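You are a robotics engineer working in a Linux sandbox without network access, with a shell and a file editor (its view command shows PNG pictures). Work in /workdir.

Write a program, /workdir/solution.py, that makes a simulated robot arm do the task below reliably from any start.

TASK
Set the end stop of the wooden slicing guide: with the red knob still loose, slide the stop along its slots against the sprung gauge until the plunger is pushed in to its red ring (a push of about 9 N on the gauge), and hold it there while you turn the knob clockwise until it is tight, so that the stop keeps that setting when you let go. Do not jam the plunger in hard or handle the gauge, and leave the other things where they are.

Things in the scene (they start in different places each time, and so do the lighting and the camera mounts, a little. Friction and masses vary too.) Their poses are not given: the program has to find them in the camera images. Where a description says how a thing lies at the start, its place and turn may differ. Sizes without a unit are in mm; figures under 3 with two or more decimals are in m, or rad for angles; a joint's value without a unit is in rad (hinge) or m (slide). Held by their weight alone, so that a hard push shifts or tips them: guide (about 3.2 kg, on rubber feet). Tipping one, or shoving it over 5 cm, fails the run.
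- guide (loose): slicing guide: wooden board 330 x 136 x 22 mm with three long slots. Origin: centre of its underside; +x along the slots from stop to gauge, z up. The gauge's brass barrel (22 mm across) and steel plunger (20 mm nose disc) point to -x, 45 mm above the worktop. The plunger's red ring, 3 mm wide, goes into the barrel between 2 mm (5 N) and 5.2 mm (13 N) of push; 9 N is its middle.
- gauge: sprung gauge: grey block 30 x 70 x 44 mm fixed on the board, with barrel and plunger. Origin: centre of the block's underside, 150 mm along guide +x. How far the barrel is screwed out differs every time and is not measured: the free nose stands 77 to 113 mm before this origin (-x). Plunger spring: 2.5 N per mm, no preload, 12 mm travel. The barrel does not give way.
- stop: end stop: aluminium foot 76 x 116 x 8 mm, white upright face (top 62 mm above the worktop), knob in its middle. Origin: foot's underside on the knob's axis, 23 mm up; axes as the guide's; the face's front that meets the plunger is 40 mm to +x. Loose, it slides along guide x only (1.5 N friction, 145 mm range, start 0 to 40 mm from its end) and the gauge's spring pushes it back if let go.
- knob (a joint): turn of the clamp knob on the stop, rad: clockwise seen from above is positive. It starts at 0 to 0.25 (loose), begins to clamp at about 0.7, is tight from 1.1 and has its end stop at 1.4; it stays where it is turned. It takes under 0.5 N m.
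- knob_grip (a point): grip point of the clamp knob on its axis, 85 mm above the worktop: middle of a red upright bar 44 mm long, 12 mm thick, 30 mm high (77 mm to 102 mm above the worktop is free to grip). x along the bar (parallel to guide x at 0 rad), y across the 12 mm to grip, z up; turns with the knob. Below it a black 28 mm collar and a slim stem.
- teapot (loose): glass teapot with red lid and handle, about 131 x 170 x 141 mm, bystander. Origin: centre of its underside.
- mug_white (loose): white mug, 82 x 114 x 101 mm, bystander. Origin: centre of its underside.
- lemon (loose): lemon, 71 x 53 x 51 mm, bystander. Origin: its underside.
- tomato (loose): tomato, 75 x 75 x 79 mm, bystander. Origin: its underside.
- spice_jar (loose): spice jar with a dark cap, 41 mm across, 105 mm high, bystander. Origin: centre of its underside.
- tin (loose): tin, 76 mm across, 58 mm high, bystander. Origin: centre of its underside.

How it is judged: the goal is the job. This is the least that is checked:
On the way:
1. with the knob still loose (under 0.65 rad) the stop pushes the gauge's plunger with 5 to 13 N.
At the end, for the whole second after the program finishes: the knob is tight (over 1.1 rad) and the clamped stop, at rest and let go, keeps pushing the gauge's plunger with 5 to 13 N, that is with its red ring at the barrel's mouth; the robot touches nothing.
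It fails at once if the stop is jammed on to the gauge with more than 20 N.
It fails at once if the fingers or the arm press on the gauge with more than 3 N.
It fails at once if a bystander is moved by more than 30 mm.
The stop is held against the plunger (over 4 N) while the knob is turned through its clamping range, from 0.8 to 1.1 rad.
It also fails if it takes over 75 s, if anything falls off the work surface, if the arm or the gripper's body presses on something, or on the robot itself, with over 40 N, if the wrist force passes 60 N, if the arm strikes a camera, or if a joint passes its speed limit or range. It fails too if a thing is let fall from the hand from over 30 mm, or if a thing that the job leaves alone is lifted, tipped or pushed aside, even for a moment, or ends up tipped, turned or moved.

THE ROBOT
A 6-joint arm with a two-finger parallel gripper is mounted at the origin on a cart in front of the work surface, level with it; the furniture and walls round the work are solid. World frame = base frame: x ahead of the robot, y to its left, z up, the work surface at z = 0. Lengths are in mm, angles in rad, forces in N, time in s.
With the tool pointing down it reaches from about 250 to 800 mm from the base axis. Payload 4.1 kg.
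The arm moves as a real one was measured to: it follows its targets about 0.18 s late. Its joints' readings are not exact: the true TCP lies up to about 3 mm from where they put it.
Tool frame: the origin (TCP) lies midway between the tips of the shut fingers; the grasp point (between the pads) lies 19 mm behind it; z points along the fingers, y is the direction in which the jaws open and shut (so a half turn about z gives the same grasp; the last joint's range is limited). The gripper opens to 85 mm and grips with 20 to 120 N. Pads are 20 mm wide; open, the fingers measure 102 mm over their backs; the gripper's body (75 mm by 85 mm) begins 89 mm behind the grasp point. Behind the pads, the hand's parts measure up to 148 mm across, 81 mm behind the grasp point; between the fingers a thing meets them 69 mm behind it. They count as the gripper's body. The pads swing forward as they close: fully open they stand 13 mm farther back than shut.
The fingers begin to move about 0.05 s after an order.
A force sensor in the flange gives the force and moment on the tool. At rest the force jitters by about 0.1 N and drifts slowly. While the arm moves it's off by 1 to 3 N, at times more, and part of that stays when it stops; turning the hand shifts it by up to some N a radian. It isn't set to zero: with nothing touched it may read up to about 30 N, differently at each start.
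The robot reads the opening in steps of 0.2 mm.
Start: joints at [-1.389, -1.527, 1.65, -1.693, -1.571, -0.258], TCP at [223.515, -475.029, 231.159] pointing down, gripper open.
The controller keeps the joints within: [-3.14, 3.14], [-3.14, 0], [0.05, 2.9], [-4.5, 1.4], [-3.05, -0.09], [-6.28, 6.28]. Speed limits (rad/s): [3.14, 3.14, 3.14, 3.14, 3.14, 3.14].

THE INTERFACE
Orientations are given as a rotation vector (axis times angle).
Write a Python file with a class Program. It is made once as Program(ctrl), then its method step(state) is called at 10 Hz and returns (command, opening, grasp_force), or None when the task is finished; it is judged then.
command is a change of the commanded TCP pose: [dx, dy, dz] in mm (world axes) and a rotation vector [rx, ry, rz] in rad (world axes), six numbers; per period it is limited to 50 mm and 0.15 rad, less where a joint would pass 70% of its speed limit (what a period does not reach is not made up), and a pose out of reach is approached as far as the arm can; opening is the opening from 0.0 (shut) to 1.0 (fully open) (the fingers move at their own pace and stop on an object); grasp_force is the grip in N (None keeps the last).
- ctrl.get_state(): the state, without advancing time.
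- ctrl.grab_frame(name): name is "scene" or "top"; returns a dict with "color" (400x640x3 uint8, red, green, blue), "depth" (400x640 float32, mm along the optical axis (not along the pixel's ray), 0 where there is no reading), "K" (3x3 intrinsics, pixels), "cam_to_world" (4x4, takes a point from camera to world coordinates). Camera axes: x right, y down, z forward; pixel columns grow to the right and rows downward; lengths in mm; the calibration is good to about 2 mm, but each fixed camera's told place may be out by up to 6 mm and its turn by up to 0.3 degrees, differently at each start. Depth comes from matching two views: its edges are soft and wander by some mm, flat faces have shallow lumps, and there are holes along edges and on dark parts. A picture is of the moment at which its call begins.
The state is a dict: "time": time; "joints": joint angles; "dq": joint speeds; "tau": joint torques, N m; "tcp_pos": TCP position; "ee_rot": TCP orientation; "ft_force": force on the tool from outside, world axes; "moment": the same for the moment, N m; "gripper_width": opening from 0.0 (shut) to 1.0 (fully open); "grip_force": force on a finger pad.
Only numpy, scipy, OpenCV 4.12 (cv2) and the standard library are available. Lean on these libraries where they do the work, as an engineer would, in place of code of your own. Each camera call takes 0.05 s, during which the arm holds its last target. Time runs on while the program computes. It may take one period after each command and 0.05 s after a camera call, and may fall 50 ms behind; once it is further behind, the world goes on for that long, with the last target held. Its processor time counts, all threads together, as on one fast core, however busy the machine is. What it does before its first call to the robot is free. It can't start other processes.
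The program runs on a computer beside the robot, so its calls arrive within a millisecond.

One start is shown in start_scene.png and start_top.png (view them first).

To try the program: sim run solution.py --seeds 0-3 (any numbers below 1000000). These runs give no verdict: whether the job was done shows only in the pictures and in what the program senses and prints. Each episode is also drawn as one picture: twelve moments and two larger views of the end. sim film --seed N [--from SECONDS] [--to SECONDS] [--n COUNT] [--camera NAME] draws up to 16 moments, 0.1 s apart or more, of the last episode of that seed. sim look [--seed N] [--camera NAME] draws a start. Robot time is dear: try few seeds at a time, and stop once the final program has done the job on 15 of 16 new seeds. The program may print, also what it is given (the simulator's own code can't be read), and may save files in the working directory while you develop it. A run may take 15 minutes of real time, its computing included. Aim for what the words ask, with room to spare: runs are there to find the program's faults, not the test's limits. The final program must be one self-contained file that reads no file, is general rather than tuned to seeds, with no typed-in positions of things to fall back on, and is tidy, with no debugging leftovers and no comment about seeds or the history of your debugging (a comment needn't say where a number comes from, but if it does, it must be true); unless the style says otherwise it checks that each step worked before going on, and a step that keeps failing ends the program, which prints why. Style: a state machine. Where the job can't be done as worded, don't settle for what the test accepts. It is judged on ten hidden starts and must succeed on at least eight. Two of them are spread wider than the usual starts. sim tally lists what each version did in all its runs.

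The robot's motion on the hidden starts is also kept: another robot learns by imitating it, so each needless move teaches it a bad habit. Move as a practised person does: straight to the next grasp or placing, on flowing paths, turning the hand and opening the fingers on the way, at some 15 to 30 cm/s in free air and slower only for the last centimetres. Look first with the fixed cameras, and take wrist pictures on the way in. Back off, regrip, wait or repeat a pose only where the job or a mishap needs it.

View /workdir/start_scene.png

View /workdir/start_top.png

```bash
cd /workdir; ls -la; sim --help; sim run --help; sim look --help; sim film --help; python3 -c "import matplotlib; print(matplotlib.__version__)"; nproc
```

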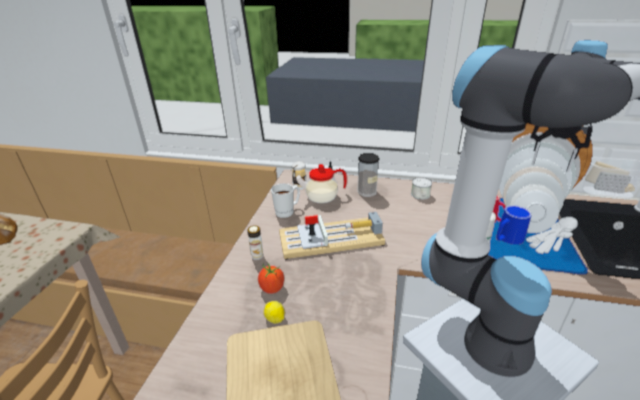

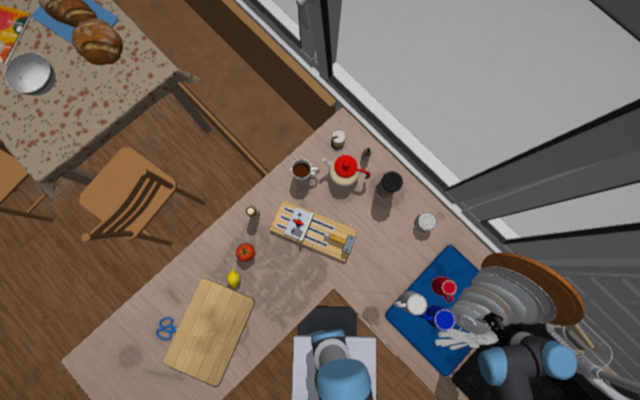

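```text
total 676
drwxr-xr-x  3 agent agent   4096 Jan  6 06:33 .
drwxr-xr-x 23 root  root    4096 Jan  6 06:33 ..
drwxr-xr-x  2 agent agent   4096 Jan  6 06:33 pics
-rw-r--r--  1 agent agent 285509 Jan  1  1970 start_scene.png
-rw-r--r--  1 agent agent 389730 Jan  1  1970 start_top.png
usage: sim [-h] {run,look,film,tally} ...

positional arguments:
  {run,look,film,tally}

options:
  -h, --help            show this help message and exit
usage: sim run [-h] [--seeds SEEDS] [--film] program

positional arguments:
  program

options:
  -h, --help     show this help message and exit
  --seeds SEEDS
  --film
usage: sim look [-h] [--seed SEED] [--camera CAMERA]

options:
  -h, --help       show this help message and exit
  --seed SEED
  --camera CAMERA
usage: sim film [-h] [--seed SEED] [--from START] [--to STOP] [--n N]
                [--camera CAMERA]

options:
  -h, --help       show this help message and exit
  --seed SEED
  --from START
  --to STOP
  --n N
  --camera CAMERA
4
Traceback (most recent call last):
  File "<string>", line 1, in <module>
    import matplotlib; print(matplotlib.__version__)
    ^^^^^^^^^^^^^^^^^
ModuleNotFoundError: No module named 'matplotlib'
```

```bash
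cd /workdir; mkdir -p data; cat > grab.py <<'E'
import numpy as np, pickle, os, time
class Program:
    def __init__(s, ctrl): s.c=ctrl
    def step(s, st):
        d={'st':st}
        for n in ('scene','top'):
            d[n]=[s.c.grab_frame(n) for _ in range(4)]
        i=len(os.listdir('/workdir/data'))
        pickle.dump(d,open('/workdir/data/f%d_%d.pkl'%(i,time.time()*1000%1e6),'wb'))
        print(i,st)
        return None
E
sim run grab.py --seeds 0-5; ls data pics; sim tally
```

```text
seed 0: ran (1.7 s)
  peaks (forces smoothed over 0.04 s; joint_speed as a share of its limit): {'wrist_N': 0.02, 'joint_speed': 0.0}
  printed:
    1 {'time': 0.0, 'joints': array([-1.389108, -1.527096,  1.649604, -1.6932  , -1.5708  , -0.258108]), 'dq': array([ 1.10823441e-03, -7.57858057e-04, -2.13807933e-03, -1.17962175e-03,
           -1.28114563e-03, -5.06234844e-05]), 'tau': array([ 7.47032627e-03, -2.48103250e+01, -2.29647220e+01, -2.52497990e+00,
            4.01268624e-04,  3.41513519e-03]), 'tcp_pos': array([ 223.51106689, -475.02927876,  231.15471583]), 'ee_rot': array([-2.65244947e+00,  1.68334519e+00,  1.15596812e-04]), 'ft_force': array([  7.41658623,  14.24611967, -23.86170366]), 'moment': array([ 0.44811899, -0.02531469,  0.12485524]), 'grip_force': 0.0, 'gripper_width': 1.0005152224824356}
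seed 1: ran (1.7 s)
  peaks (forces smoothed over 0.04 s; joint_speed as a share of its limit): {'wrist_N': 0.02, 'joint_speed': 0.0}
  printed:
    3 {'time': 0.0, 'joints': array([-1.389096, -1.527096,  1.649604, -1.6932  , -1.5708  , -0.258096]), 'dq': array([-0.00049922,  0.00037528, -0.00179524, -0.00030893,  0.00319188,
            0.00197761]), 'tau': array([ 9.32514088e-03, -2.48215411e+01, -2.29604887e+01, -2.52370967e+00,
            9.85299106e-03,  7.95892370e-03]), 'tcp_pos': array([ 223.51676723, -475.0265966 ,  231.15471583]), 'ee_rot': array([-2.65244947e+00,  1.68334519e+00,  1.15598207e-04]), 'ft_force': array([  2.11911846, -13.5873441 ,  -6.15322764]), 'moment': array([0.03837357, 0.00921265, 0.00265264]), 'grip_force': 0.0, 'gripper_width': 1.0005152224824356}
seed 2: ran (1.7 s)
  peaks (forces smoothed over 0.04 s; joint_speed as a share of its limit): {'wrist_N': 0.02, 'joint_speed': 0.0}
  printed:
    0 {'time': 0.0, 'joints': array([-1.389096, -1.527096,  1.649604, -1.6932  , -1.5708  , -0.258096]), 'dq': array([-0.00078909, -0.00107602,  0.00166793,  0.0006265 ,  0.00206556,
           -0.00175984]), 'tau': array([ 7.50105321e-03, -2.48290806e+01, -2.29650563e+01, -2.52515041e+00,
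            1.17738183e-03, -6.16742580e-03]), 'tcp_pos': array([ 223.51676723, -475.0265966 ,  231.15471583]), 'ee_rot': array([-2.65244947e+00,  1.68334519e+00,  1.15598207e-04]), 'ft_force': array([ -0.5545955 ,  -5.17260644, -20.47909319]), 'moment': array([ 0.14766006, -0.29903602,  0.07247972]), 'grip_force': 0.0, 'gripper_width': 1.0005152224824356}
seed 3: ran (1.7 s)
  peaks (forces smoothed over 0.04 s; joint_speed as a share of its limit): {'wrist_N': 0.02, 'joint_speed': 0.0}
  printed:
    2 {'time': 0.0, 'joints': array([-1.389096, -1.527096,  1.649604, -1.6932  , -1.570788, -0.258096]), 'dq': array([-0.0011719 ,  0.00112694,  0.00044413,  0.00108922,  0.00019786,
           -0.00121397]), 'tau': array([ 3.42223606e-04, -2.48417479e+01, -2.29669832e+01, -2.51555445e+00,
            5.21359367e-03, -1.23278462e-03]), 'tcp_pos': array([ 223.52040859, -475.02592758,  231.15471584]), 'ee_rot': array([-2.65244258e+00,  1.68334082e+00,  1.01770341e-04]), 'ft_force': array([ 6.72610294, -0.00967561,  0.66205928]), 'moment': array([-0.01056236, -0.08642725,  0.05794032]), 'grip_force': 0.0, 'gripper_width': 1.0005152224824356}
seed 4: ran (1.7 s)
  peaks (forces smoothed over 0.04 s; joint_speed as a share of its limit): {'wrist_N': 0.02, 'joint_speed': 0.0}
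  printed:
    4 {'time': 0.0, 'joints': array([-1.389096, -1.527096,  1.649604, -1.6932  , -1.5708  , -0.258096]), 'dq': array([-0.00030821,  0.00051596, -0.00047143, -0.00124977, -0.00041581,
            0.00050231]), 'tau': array([ 6.00938838e-03, -2.48357171e+01, -2.29670215e+01, -2.52175850e+00,
           -6.47194407e-03, -4.68675145e-03]), 'tcp_pos': array([ 223.51676723, -475.0265966 ,  231.15471583]), 'ee_rot': array([-2.65244947e+00,  1.68334519e+00,  1.15598207e-04]), 'ft_force': array([-16.75945347,  -1.41752744,  -5.06040081]), 'moment': array([-0.07043174,  0.45747138,  0.11559084]), 'grip_force': 0.0, 'gripper_width': 1.0005152224824356}
seed 5: ran (1.7 s)
  peaks (forces smoothed over 0.04 s; joint_speed as a share of its limit): {'wrist_N': 0.02, 'joint_speed': 0.0}
  printed:
    5 {'time': 0.0, 'joints': array([-1.389096, -1.527108,  1.649604, -1.693212, -1.5708  , -0.258108]), 'dq': array([ 5.77482750e-04,  2.41874740e-03, -9.43519164e-04, -2.28688416e-03,
            1.37348061e-03, -8.71715788e-05]), 'tau': array([ 6.85543326e-03, -2.48513935e+01, -2.29755886e+01, -2.51781621e+00,
           -8.76760660e-03,  3.97590369e-03]), 'tcp_pos': array([ 223.51728847, -475.02943363,  231.16200666]), 'ee_rot': array([-2.65247443e+00,  1.68333871e+00,  8.99789347e-05]), 'ft_force': array([  3.25641641, -16.75498939,  -3.27740095]), 'moment': array([-1.15206544, -0.13663601, -0.45297145]), 'grip_force': 0.0, 'gripper_width': 1.0005152224824356}
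6 run
data:
f0_281354.pkl
f1_281665.pkl
f2_281951.pkl
f3_281971.pkl
f4_299387.pkl
f5_299571.pkl

pics:
version 1, grab.py: 6 runs, on seeds 0-5; peak wrist force 0 N, highest fall 0 mm, largest shift of a thing to be left alone 0 mm
The program as it stands hasn't run.
```

```bash
cd /workdir; cat > v.py <<'E'
import numpy as np,pickle,glob,cv2
np.set_printoptions(precision=3,suppress=True)
fs=sorted(glob.glob('data/f*.pkl'))
rows=[]
for f in fs:
    d=pickle.load(open(f,'rb'))
    row=[]
    for n in('top','scene'):
        fr=d[n][0]
        if f in fs[:2]: print(fr['K'],fr['cam_to_world'], np.std(fr['color'].astype(float)-d[n][1]['color']),np.median(abs(fr['depth']-d[n][1]['depth'])))
        c=fr['color'][:,:,::-1]
        c=c[150:300,220:420] if n=='top' else c[160:310,230:430]
        row.append(cv2.resize(c,None,fx=3,fy=3,interpolation=cv2.INTER_CUBIC))
    rows.append(np.hstack(row))
cv2.imwrite('a.png',np.vstack(rows[:3]));cv2.imwrite('b.png',np.vstack(rows[3:]))
E
python3 v.py
```

View /workdir/a.png

View /workdir/b.png

```text
[[339.01    0.    322.362]
 [  0.    339.01  203.975]
 [  0.      0.      1.   ]] [[  -0.029   -0.988    0.149  440.655]
 [  -1.       0.03     0.003   72.393]
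 [  -0.007   -0.148   -0.989 1403.009]
 [   0.       0.       0.       1.   ]] 1.7750197475121678 4.011963
[[377.316   0.    319.394]
 [  0.    377.316 200.078]
 [  0.      0.      1.   ]] [[  -0.524   -0.465    0.713 -284.079]
 [  -0.852    0.286   -0.439  626.162]
 [   0.001   -0.838   -0.546  774.16 ]
 [   0.       0.       0.       1.   ]] 0.7217803755442271 2.0671997
[[339.01    0.    322.362]
 [  0.    339.01  203.975]
 [  0.      0.      1.   ]] [[   0.003   -0.988    0.153  454.607]
 [  -1.      -0.003   -0.002   90.608]
 [   0.002   -0.153   -0.988 1378.624]
 [   0.       0.       0.       1.   ]] 1.7274939986011066 3.96698
[[377.316   0.    319.394]
 [  0.    377.316 200.078]
 [  0.      0.      1.   ]] [[  -0.548   -0.444    0.709 -279.414]
 [  -0.836    0.315   -0.449  626.462]
 [  -0.024   -0.839   -0.544  765.568]
 [   0.       0.       0.       1.   ]] 0.6897027543049179 2.05896
```

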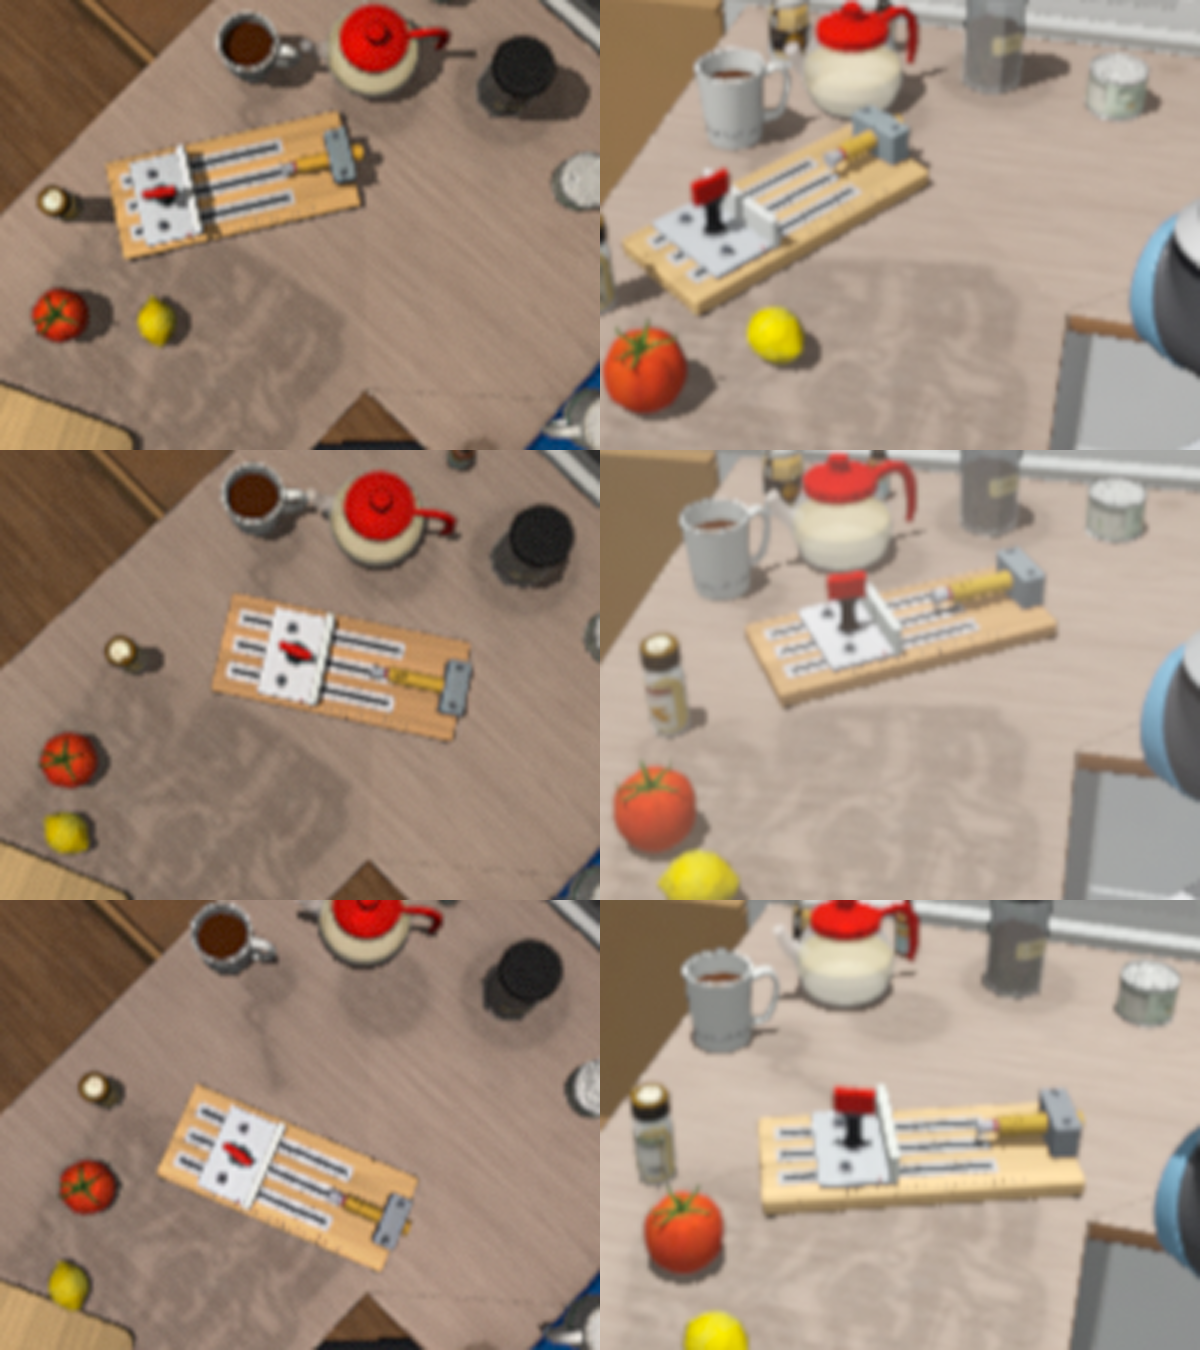

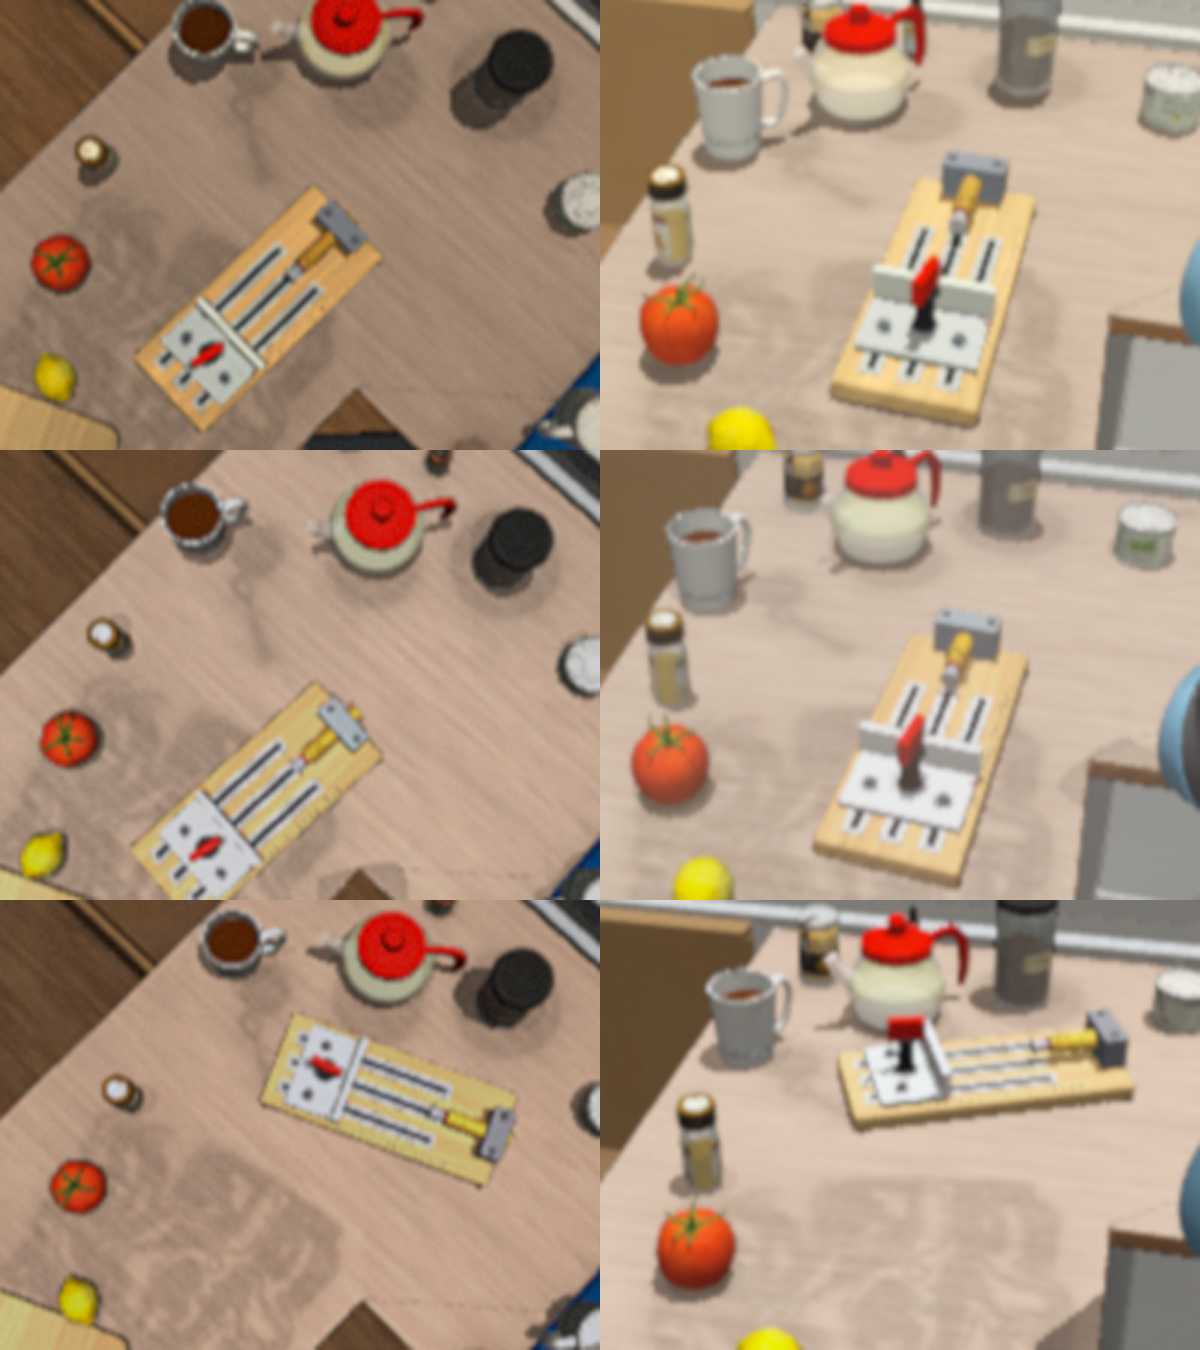

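```bash
cd /workdir; cat > v2.py <<'E'
import numpy as np,pickle,glob,cv2
np.set_printoptions(precision=3,suppress=True)
fs=sorted(glob.glob('data/f*.pkl'))
def cloud(fr,D):
    K=fr['K'];T=fr['cam_to_world']
    v,u=np.mgrid[:400,:640]
    P=np.dstack([(u-K[0,2])/K[0,0]*D,(v-K[1,2])/K[1,1]*D,D])
    return P@T[:3,:3].T+T[:3,3]
rows=[]
for f in fs[:4]:
    d=pickle.load(open(f,'rb'))
    row=[]
    for n in('top','scene'):
        fr=d[n][0]
        Z=cloud(fr,fr['depth'])[:,:,2]
        c=cv2.applyColorMap(np.clip((Z+20)*2,0,255).astype(np.uint8),cv2.COLORMAP_TURBO); c[fr['depth']==0]=0
        c=c[170:290,220:420] if n=='top' else c[180:300,230:430]
        row.append(cv2.resize(c,None,fx=3,fy=3,interpolation=cv2.INTER_NEAREST))
    rows.append(np.hstack(row))
cv2.imwrite('a.png',np.vstack(rows))
E
python3 v2.py
```

View /workdir/a.png

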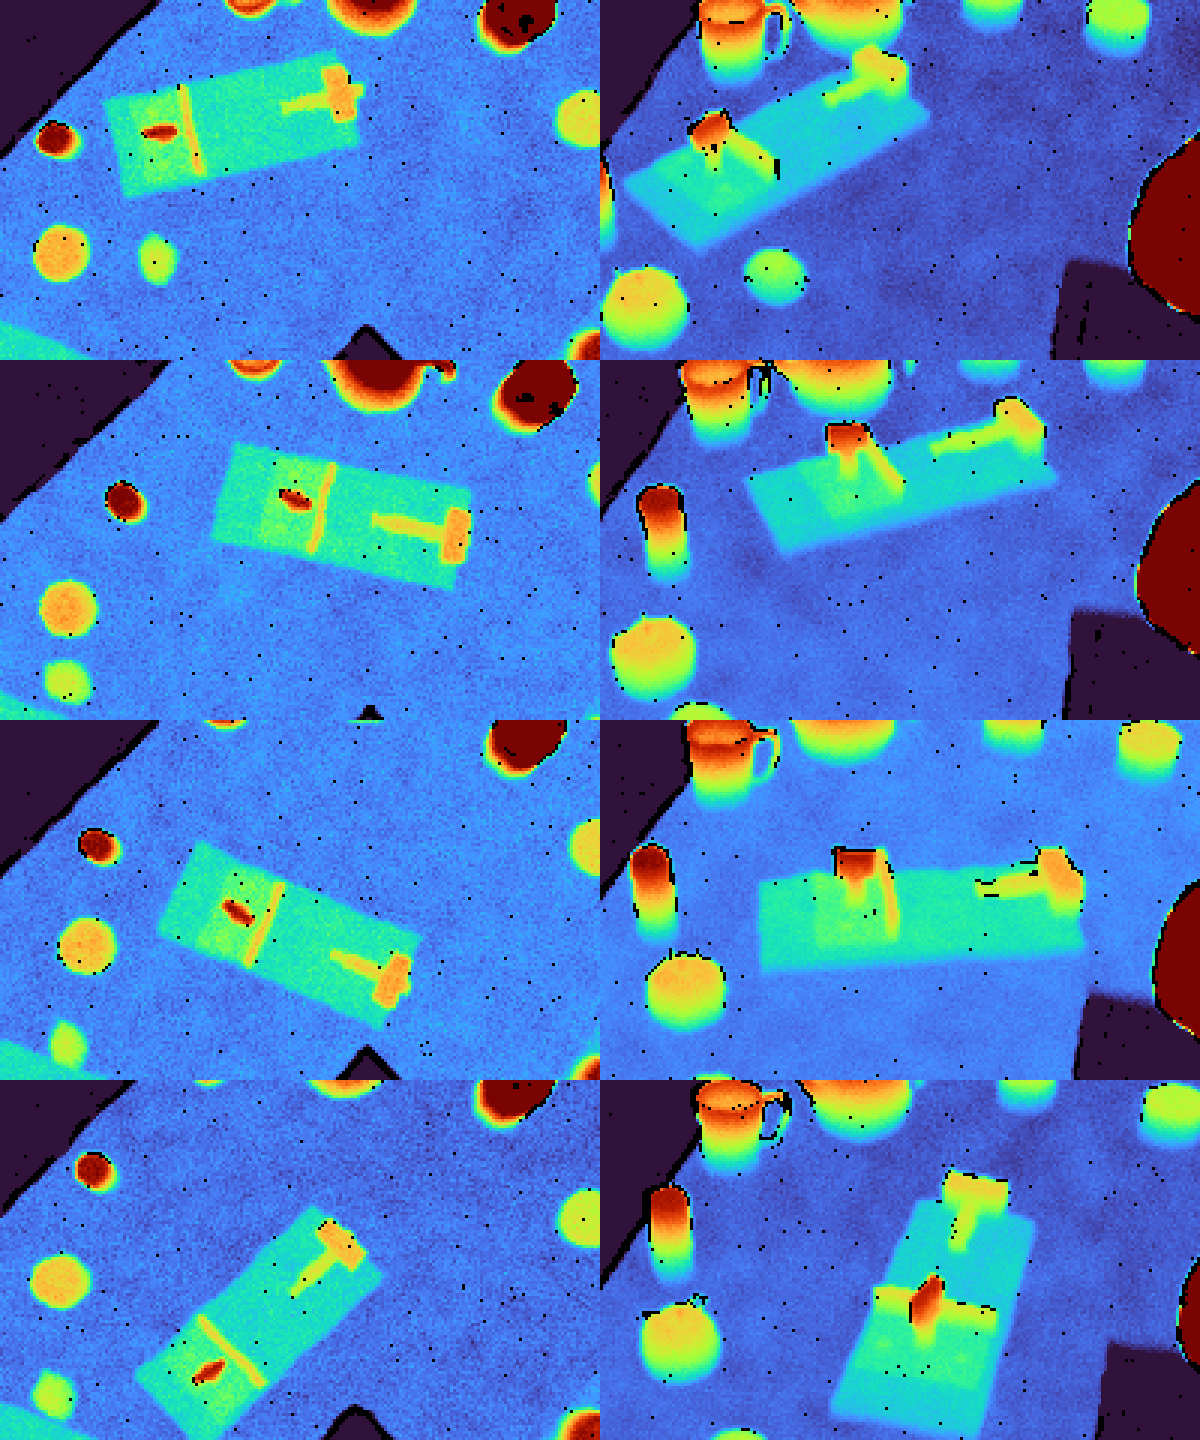

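```bash
cd /workdir; cat > perc.py <<'E'
import cv2
import numpy as np
from scipy.optimize import least_squares
from scipy.spatial.transform import Rotation
from scipy.special import expit

# Guide geometry, mm, in the guide's frame.
BOARD_HALF = (165.0, 68.0)
BOARD_TOP = 23.0
GAUGE_X = 150.0
FACE_X = 40.0               # knob axis to the front of the stop's face
NOSE_RANGE = (37.0, 73.0)   # where the plunger's free nose may stand
BAR_MID, BAR_TOP = 86.0, 101.0


def heading(angle):
    return np.array([np.cos(angle), np.sin(angle)])


def wrap(angle, period):
    return (angle + period / 2) % period - period / 2


class View:
    """A few averaged frames of one camera, levelled on the worktop."""

    def __init__(self, frames):
        depths = np.array([f["depth"] for f in frames])
        count = (depths > 0).sum(0)
        depth = depths.sum(0) / np.maximum(count, 1)
        color = np.mean([f["color"] for f in frames], axis=0, dtype=np.float32)
        K, pose = frames[0]["K"], frames[0]["cam_to_world"]
        v, u = np.indices(depth.shape)
        rays = np.dstack([(u - K[0, 2]) / K[0, 0], (v - K[1, 2]) / K[1, 1], np.ones(depth.shape)])
        self.valid = count > 0
        self.eye = pose[:3, 3].copy()
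        self.rays = rays @ pose[:3, :3].T
        self.points = self.eye + self.rays * depth[..., None]
        self.redness = (color[..., 0] - color[..., 1:].max(2)) / (color[..., 0] + 10.0)
        self.red_excess = color[..., 0] - color[..., 1:].max(2)
        self._level()

    def _level(self):
        """Take out the mount's tilt and height error: the worktop is the plane z = 0."""
        p = self.points[::2, ::2][self.valid[::2, ::2]]
        p = p[(np.abs(p[:, 2]) < 25) & (p[:, 0] > 200) & (np.hypot(p[:, 0], p[:, 1]) < 900)]
        A = np.c_[p[:, :2] - self.eye[:2], np.ones(len(p))]
        residual = p[:, 2] - np.median(p[:, 2])
        for band in (10.0, 6.0, 4.0, 4.0):
            keep = np.abs(residual) < band
            plane = np.linalg.lstsq(A[keep], p[keep, 2], rcond=None)[0]
            residual = p[:, 2] - A @ plane
        self.plane = plane
        tilt = Rotation.from_rotvec([-plane[1], plane[0], 0.0]).as_matrix()
        eye = self.eye - [0.0, 0.0, plane[2]]
        self.points = (self.points - self.eye) @ tilt.T + eye
        self.rays = self.rays @ tilt.T
        self.eye = eye

    def on_plane(self, z):
        """Where each pixel's ray meets the level plane at height z."""
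        return self.eye[:2] + self.rays[..., :2] * ((z - self.eye[2]) / np.minimum(self.rays[..., 2:], -1e-6))

    def red_blobs(self):
        """Centres of the small red things as high as the knob's bar."""
        z = self.points[..., 2]
        mask = self.valid & (self.redness > 0.5) & (z > 60) & (z < 120)
        n, labels, stats, _ = cv2.connectedComponentsWithStats(mask.astype(np.uint8))
        return [np.median(self.points[labels == i][:, :2], axis=0)
                for i in range(1, n) if 8 <= stats[i, cv2.CC_STAT_AREA] <= 150]

    def bar(self, near, z):
        """Centre and direction of the red bar seen near a place, or None."""
        xy = self.on_plane(z)
        mask = (np.linalg.norm(xy - near, axis=2) < 42) & (self.redness > 0.3)
        mask &= ~self.valid | (self.points[..., 2] > 35)
        if (self.redness[mask] > 0.5).sum() < 8:
            return None
        weight = self.red_excess[mask]
        centre = np.average(xy[mask], axis=0, weights=weight)
        cov = np.cov(xy[mask].T, aweights=weight)
        return centre, 0.5 * np.arctan2(2 * cov[0, 1], cov[0, 0] - cov[1, 1])


def guide_height(xy, origin_x, origin_y, yaw, stop_x, nose_x, soft=1.6):
    """Height of the guide over the worktop at the places xy, with soft edges."""
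    d = xy - (origin_x, origin_y)
    x, y = d @ heading(yaw), np.abs(d @ heading(yaw + np.pi / 2))

    def box(x0, x1, half_width):
        return expit((x - x0) / soft) * expit((x1 - x) / soft) * expit((half_width - y) / soft)

    return (BOARD_TOP * box(-BOARD_HALF[0], BOARD_HALF[0], BOARD_HALF[1])
            + 8 * box(stop_x - 38, stop_x + 38, 58)
            + 31 * box(stop_x + FACE_X - 9, stop_x + FACE_X, 58)
            + 68 * box(stop_x - 22, stop_x + 22, 6.5)
            + 44 * box(GAUGE_X - 15, GAUGE_X + 15, 35)
            + 30 * box(nose_x, GAUGE_X - 15, 9.5))


def fit_guide(top):
    """Fit the guide's shape to the top view. Returns (x, y, yaw, stop_x, nose_x), misfit; or None."""
    cloud = top.points[top.valid & (top.points[..., 2] > -15)]
    best = None
    for knob in top.red_blobs():
        if np.hypot(*knob) > 900:
            continue
        near = cloud[np.linalg.norm(cloud[:, :2] - knob, axis=1) < 300]
        sparse = near[::13]
        bare = np.minimum(np.abs(sparse[:, 2]), 15).sum()
        for yaw in np.radians(np.arange(0, 360, 6)):
            for stop_x in (-110.0, -90.0, -70.0):
                guess = (*(knob - stop_x * heading(yaw)), yaw, stop_x, np.mean(NOSE_RANGE))
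                error = np.abs(guide_height(sparse[:, :2], *guess) - sparse[:, 2])
                gain = bare - np.minimum(error, 15).sum()
                if best is None or gain > best[0]:
                    best = gain, guess, near
    if best is None:
        return None
    _, params, near = best
    for soft in (4.0, 1.6):
        d = near[:, :2] - params[:2]
        inside = ((np.abs(d @ heading(params[2])) < BOARD_HALF[0] + 20)
                  & (np.abs(d @ heading(params[2] + np.pi / 2)) < BOARD_HALF[1] + 20))
        p = near[inside]
        fit = least_squares(lambda q: guide_height(p[:, :2], *q, soft) - p[:, 2], params,
                            loss="soft_l1", f_scale=4.0, x_scale=[1, 1, 0.01, 1, 1], max_nfev=15, xtol=1e-4)
        params = fit.x
    return params, np.percentile(np.abs(fit.fun), 80)
E
cat > t.py <<'E'
from perc import *
import pickle,glob,time
np.set_printoptions(precision=3,suppress=True,linewidth=200)
for f in sorted(glob.glob('data/f*.pkl')):
    d=pickle.load(open(f,'rb')); t=time.process_time()
    top=View(d['top'][:3]); sc=View(d['scene'][:2]); t1=time.process_time()
    p,m=fit_guide(top); t2=time.process_time()
    k=p[:2]+p[3]*heading(p[2]); R=np.array([heading(p[2]),heading(p[2]+np.pi/2)])
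    a=top.bar(k,97); b=sc.bar(k,BAR_MID+2)
    print(p,round(m,2),len(top.red_blobs()),'top',R@(a[0]-k),round(wrap(p[2]-a[1],np.pi),3),'sc',R@(b[0]-k),b[0]-k,top.plane,sc.plane,round(t1-t,2),round(t2-t1,2))
    for v in(top,sc):
        m=v.valid&(np.linalg.norm(v.points[...,:2]-k,axis=2)<25)&(v.redness>.5); print('   z',np.percentile(v.points[m][:,2],[5,50,95]),end='')
    print()
E
OMP_NUM_THREADS=1 python3 t.py
```

```text
[623.902 177.205   4.912 -91.557  68.463] 3.68 6 top [-0.533 -2.305] 0.122 sc [-4.102 -3.567] [-4.309  3.315] [0.001 0.002 0.7  ] [ 0.001  0.006 -5.42 ] 0.26 0.5
   z [ 80.878  95.963 103.444]   z [79.072 90.14  98.782]
[596.363  42.418   4.507 -63.475  38.785] 3.39 4 top [ 1.136 -3.324] 0.179 sc [9.878 0.853] [-1.182 -9.844] [-0.001  0.     1.928] [-0.005  0.005  2.457] 0.22 0.37
   z [80.298 93.662 99.883]   z [ 85.015  94.368 100.117]
[495.143 109.255   4.295 -69.716  61.434] 3.58 5 top [ 2.025 -2.564] 0.226 sc [-0.741 -1.548] [-1.115  1.305] [-0.002 -0.004  1.676] [ 0.002 -0.003 -1.837] 0.14 0.4
   z [ 85.271  97.691 102.106]   z [80.423 91.338 99.471]
[445.789 135.277   5.461 -83.104  58.808] 3.36 5 top [-1.662 -1.309] 0.192 sc [ 6.792 -1.813] [ 3.291 -6.212] [-0.003  0.003 -1.863] [ 0.001  0.004 -4.265] 0.12 0.38
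   z [ 60.342  96.136 103.145]   z [ 75.993  93.046 103.07 ]
[425.822 139.784   5.412 -83.001  66.82 ] 3.57 9 top [-0.582 -1.293] 0.125 sc [6.785 0.876] [ 5.041 -4.625] [ -0.002   0.    -10.916] [-0.002  0.     0.246] 0.12 0.8
   z [ 78.88   95.777 101.404]   z [ 91.576 100.842 103.775]
[609.246 -37.901   4.335 -95.101  59.463] 3.77 4 top [ 1.363 -3.161] 0.118 sc [-0.961  8.032] [ 7.822 -2.065] [-0.001 -0.001 -4.647] [-0.001 -0.001 -0.42 ] 0.13 0.38
   z [ 82.717  98.02  104.812]   z [ 81.858  92.225 100.431]
```

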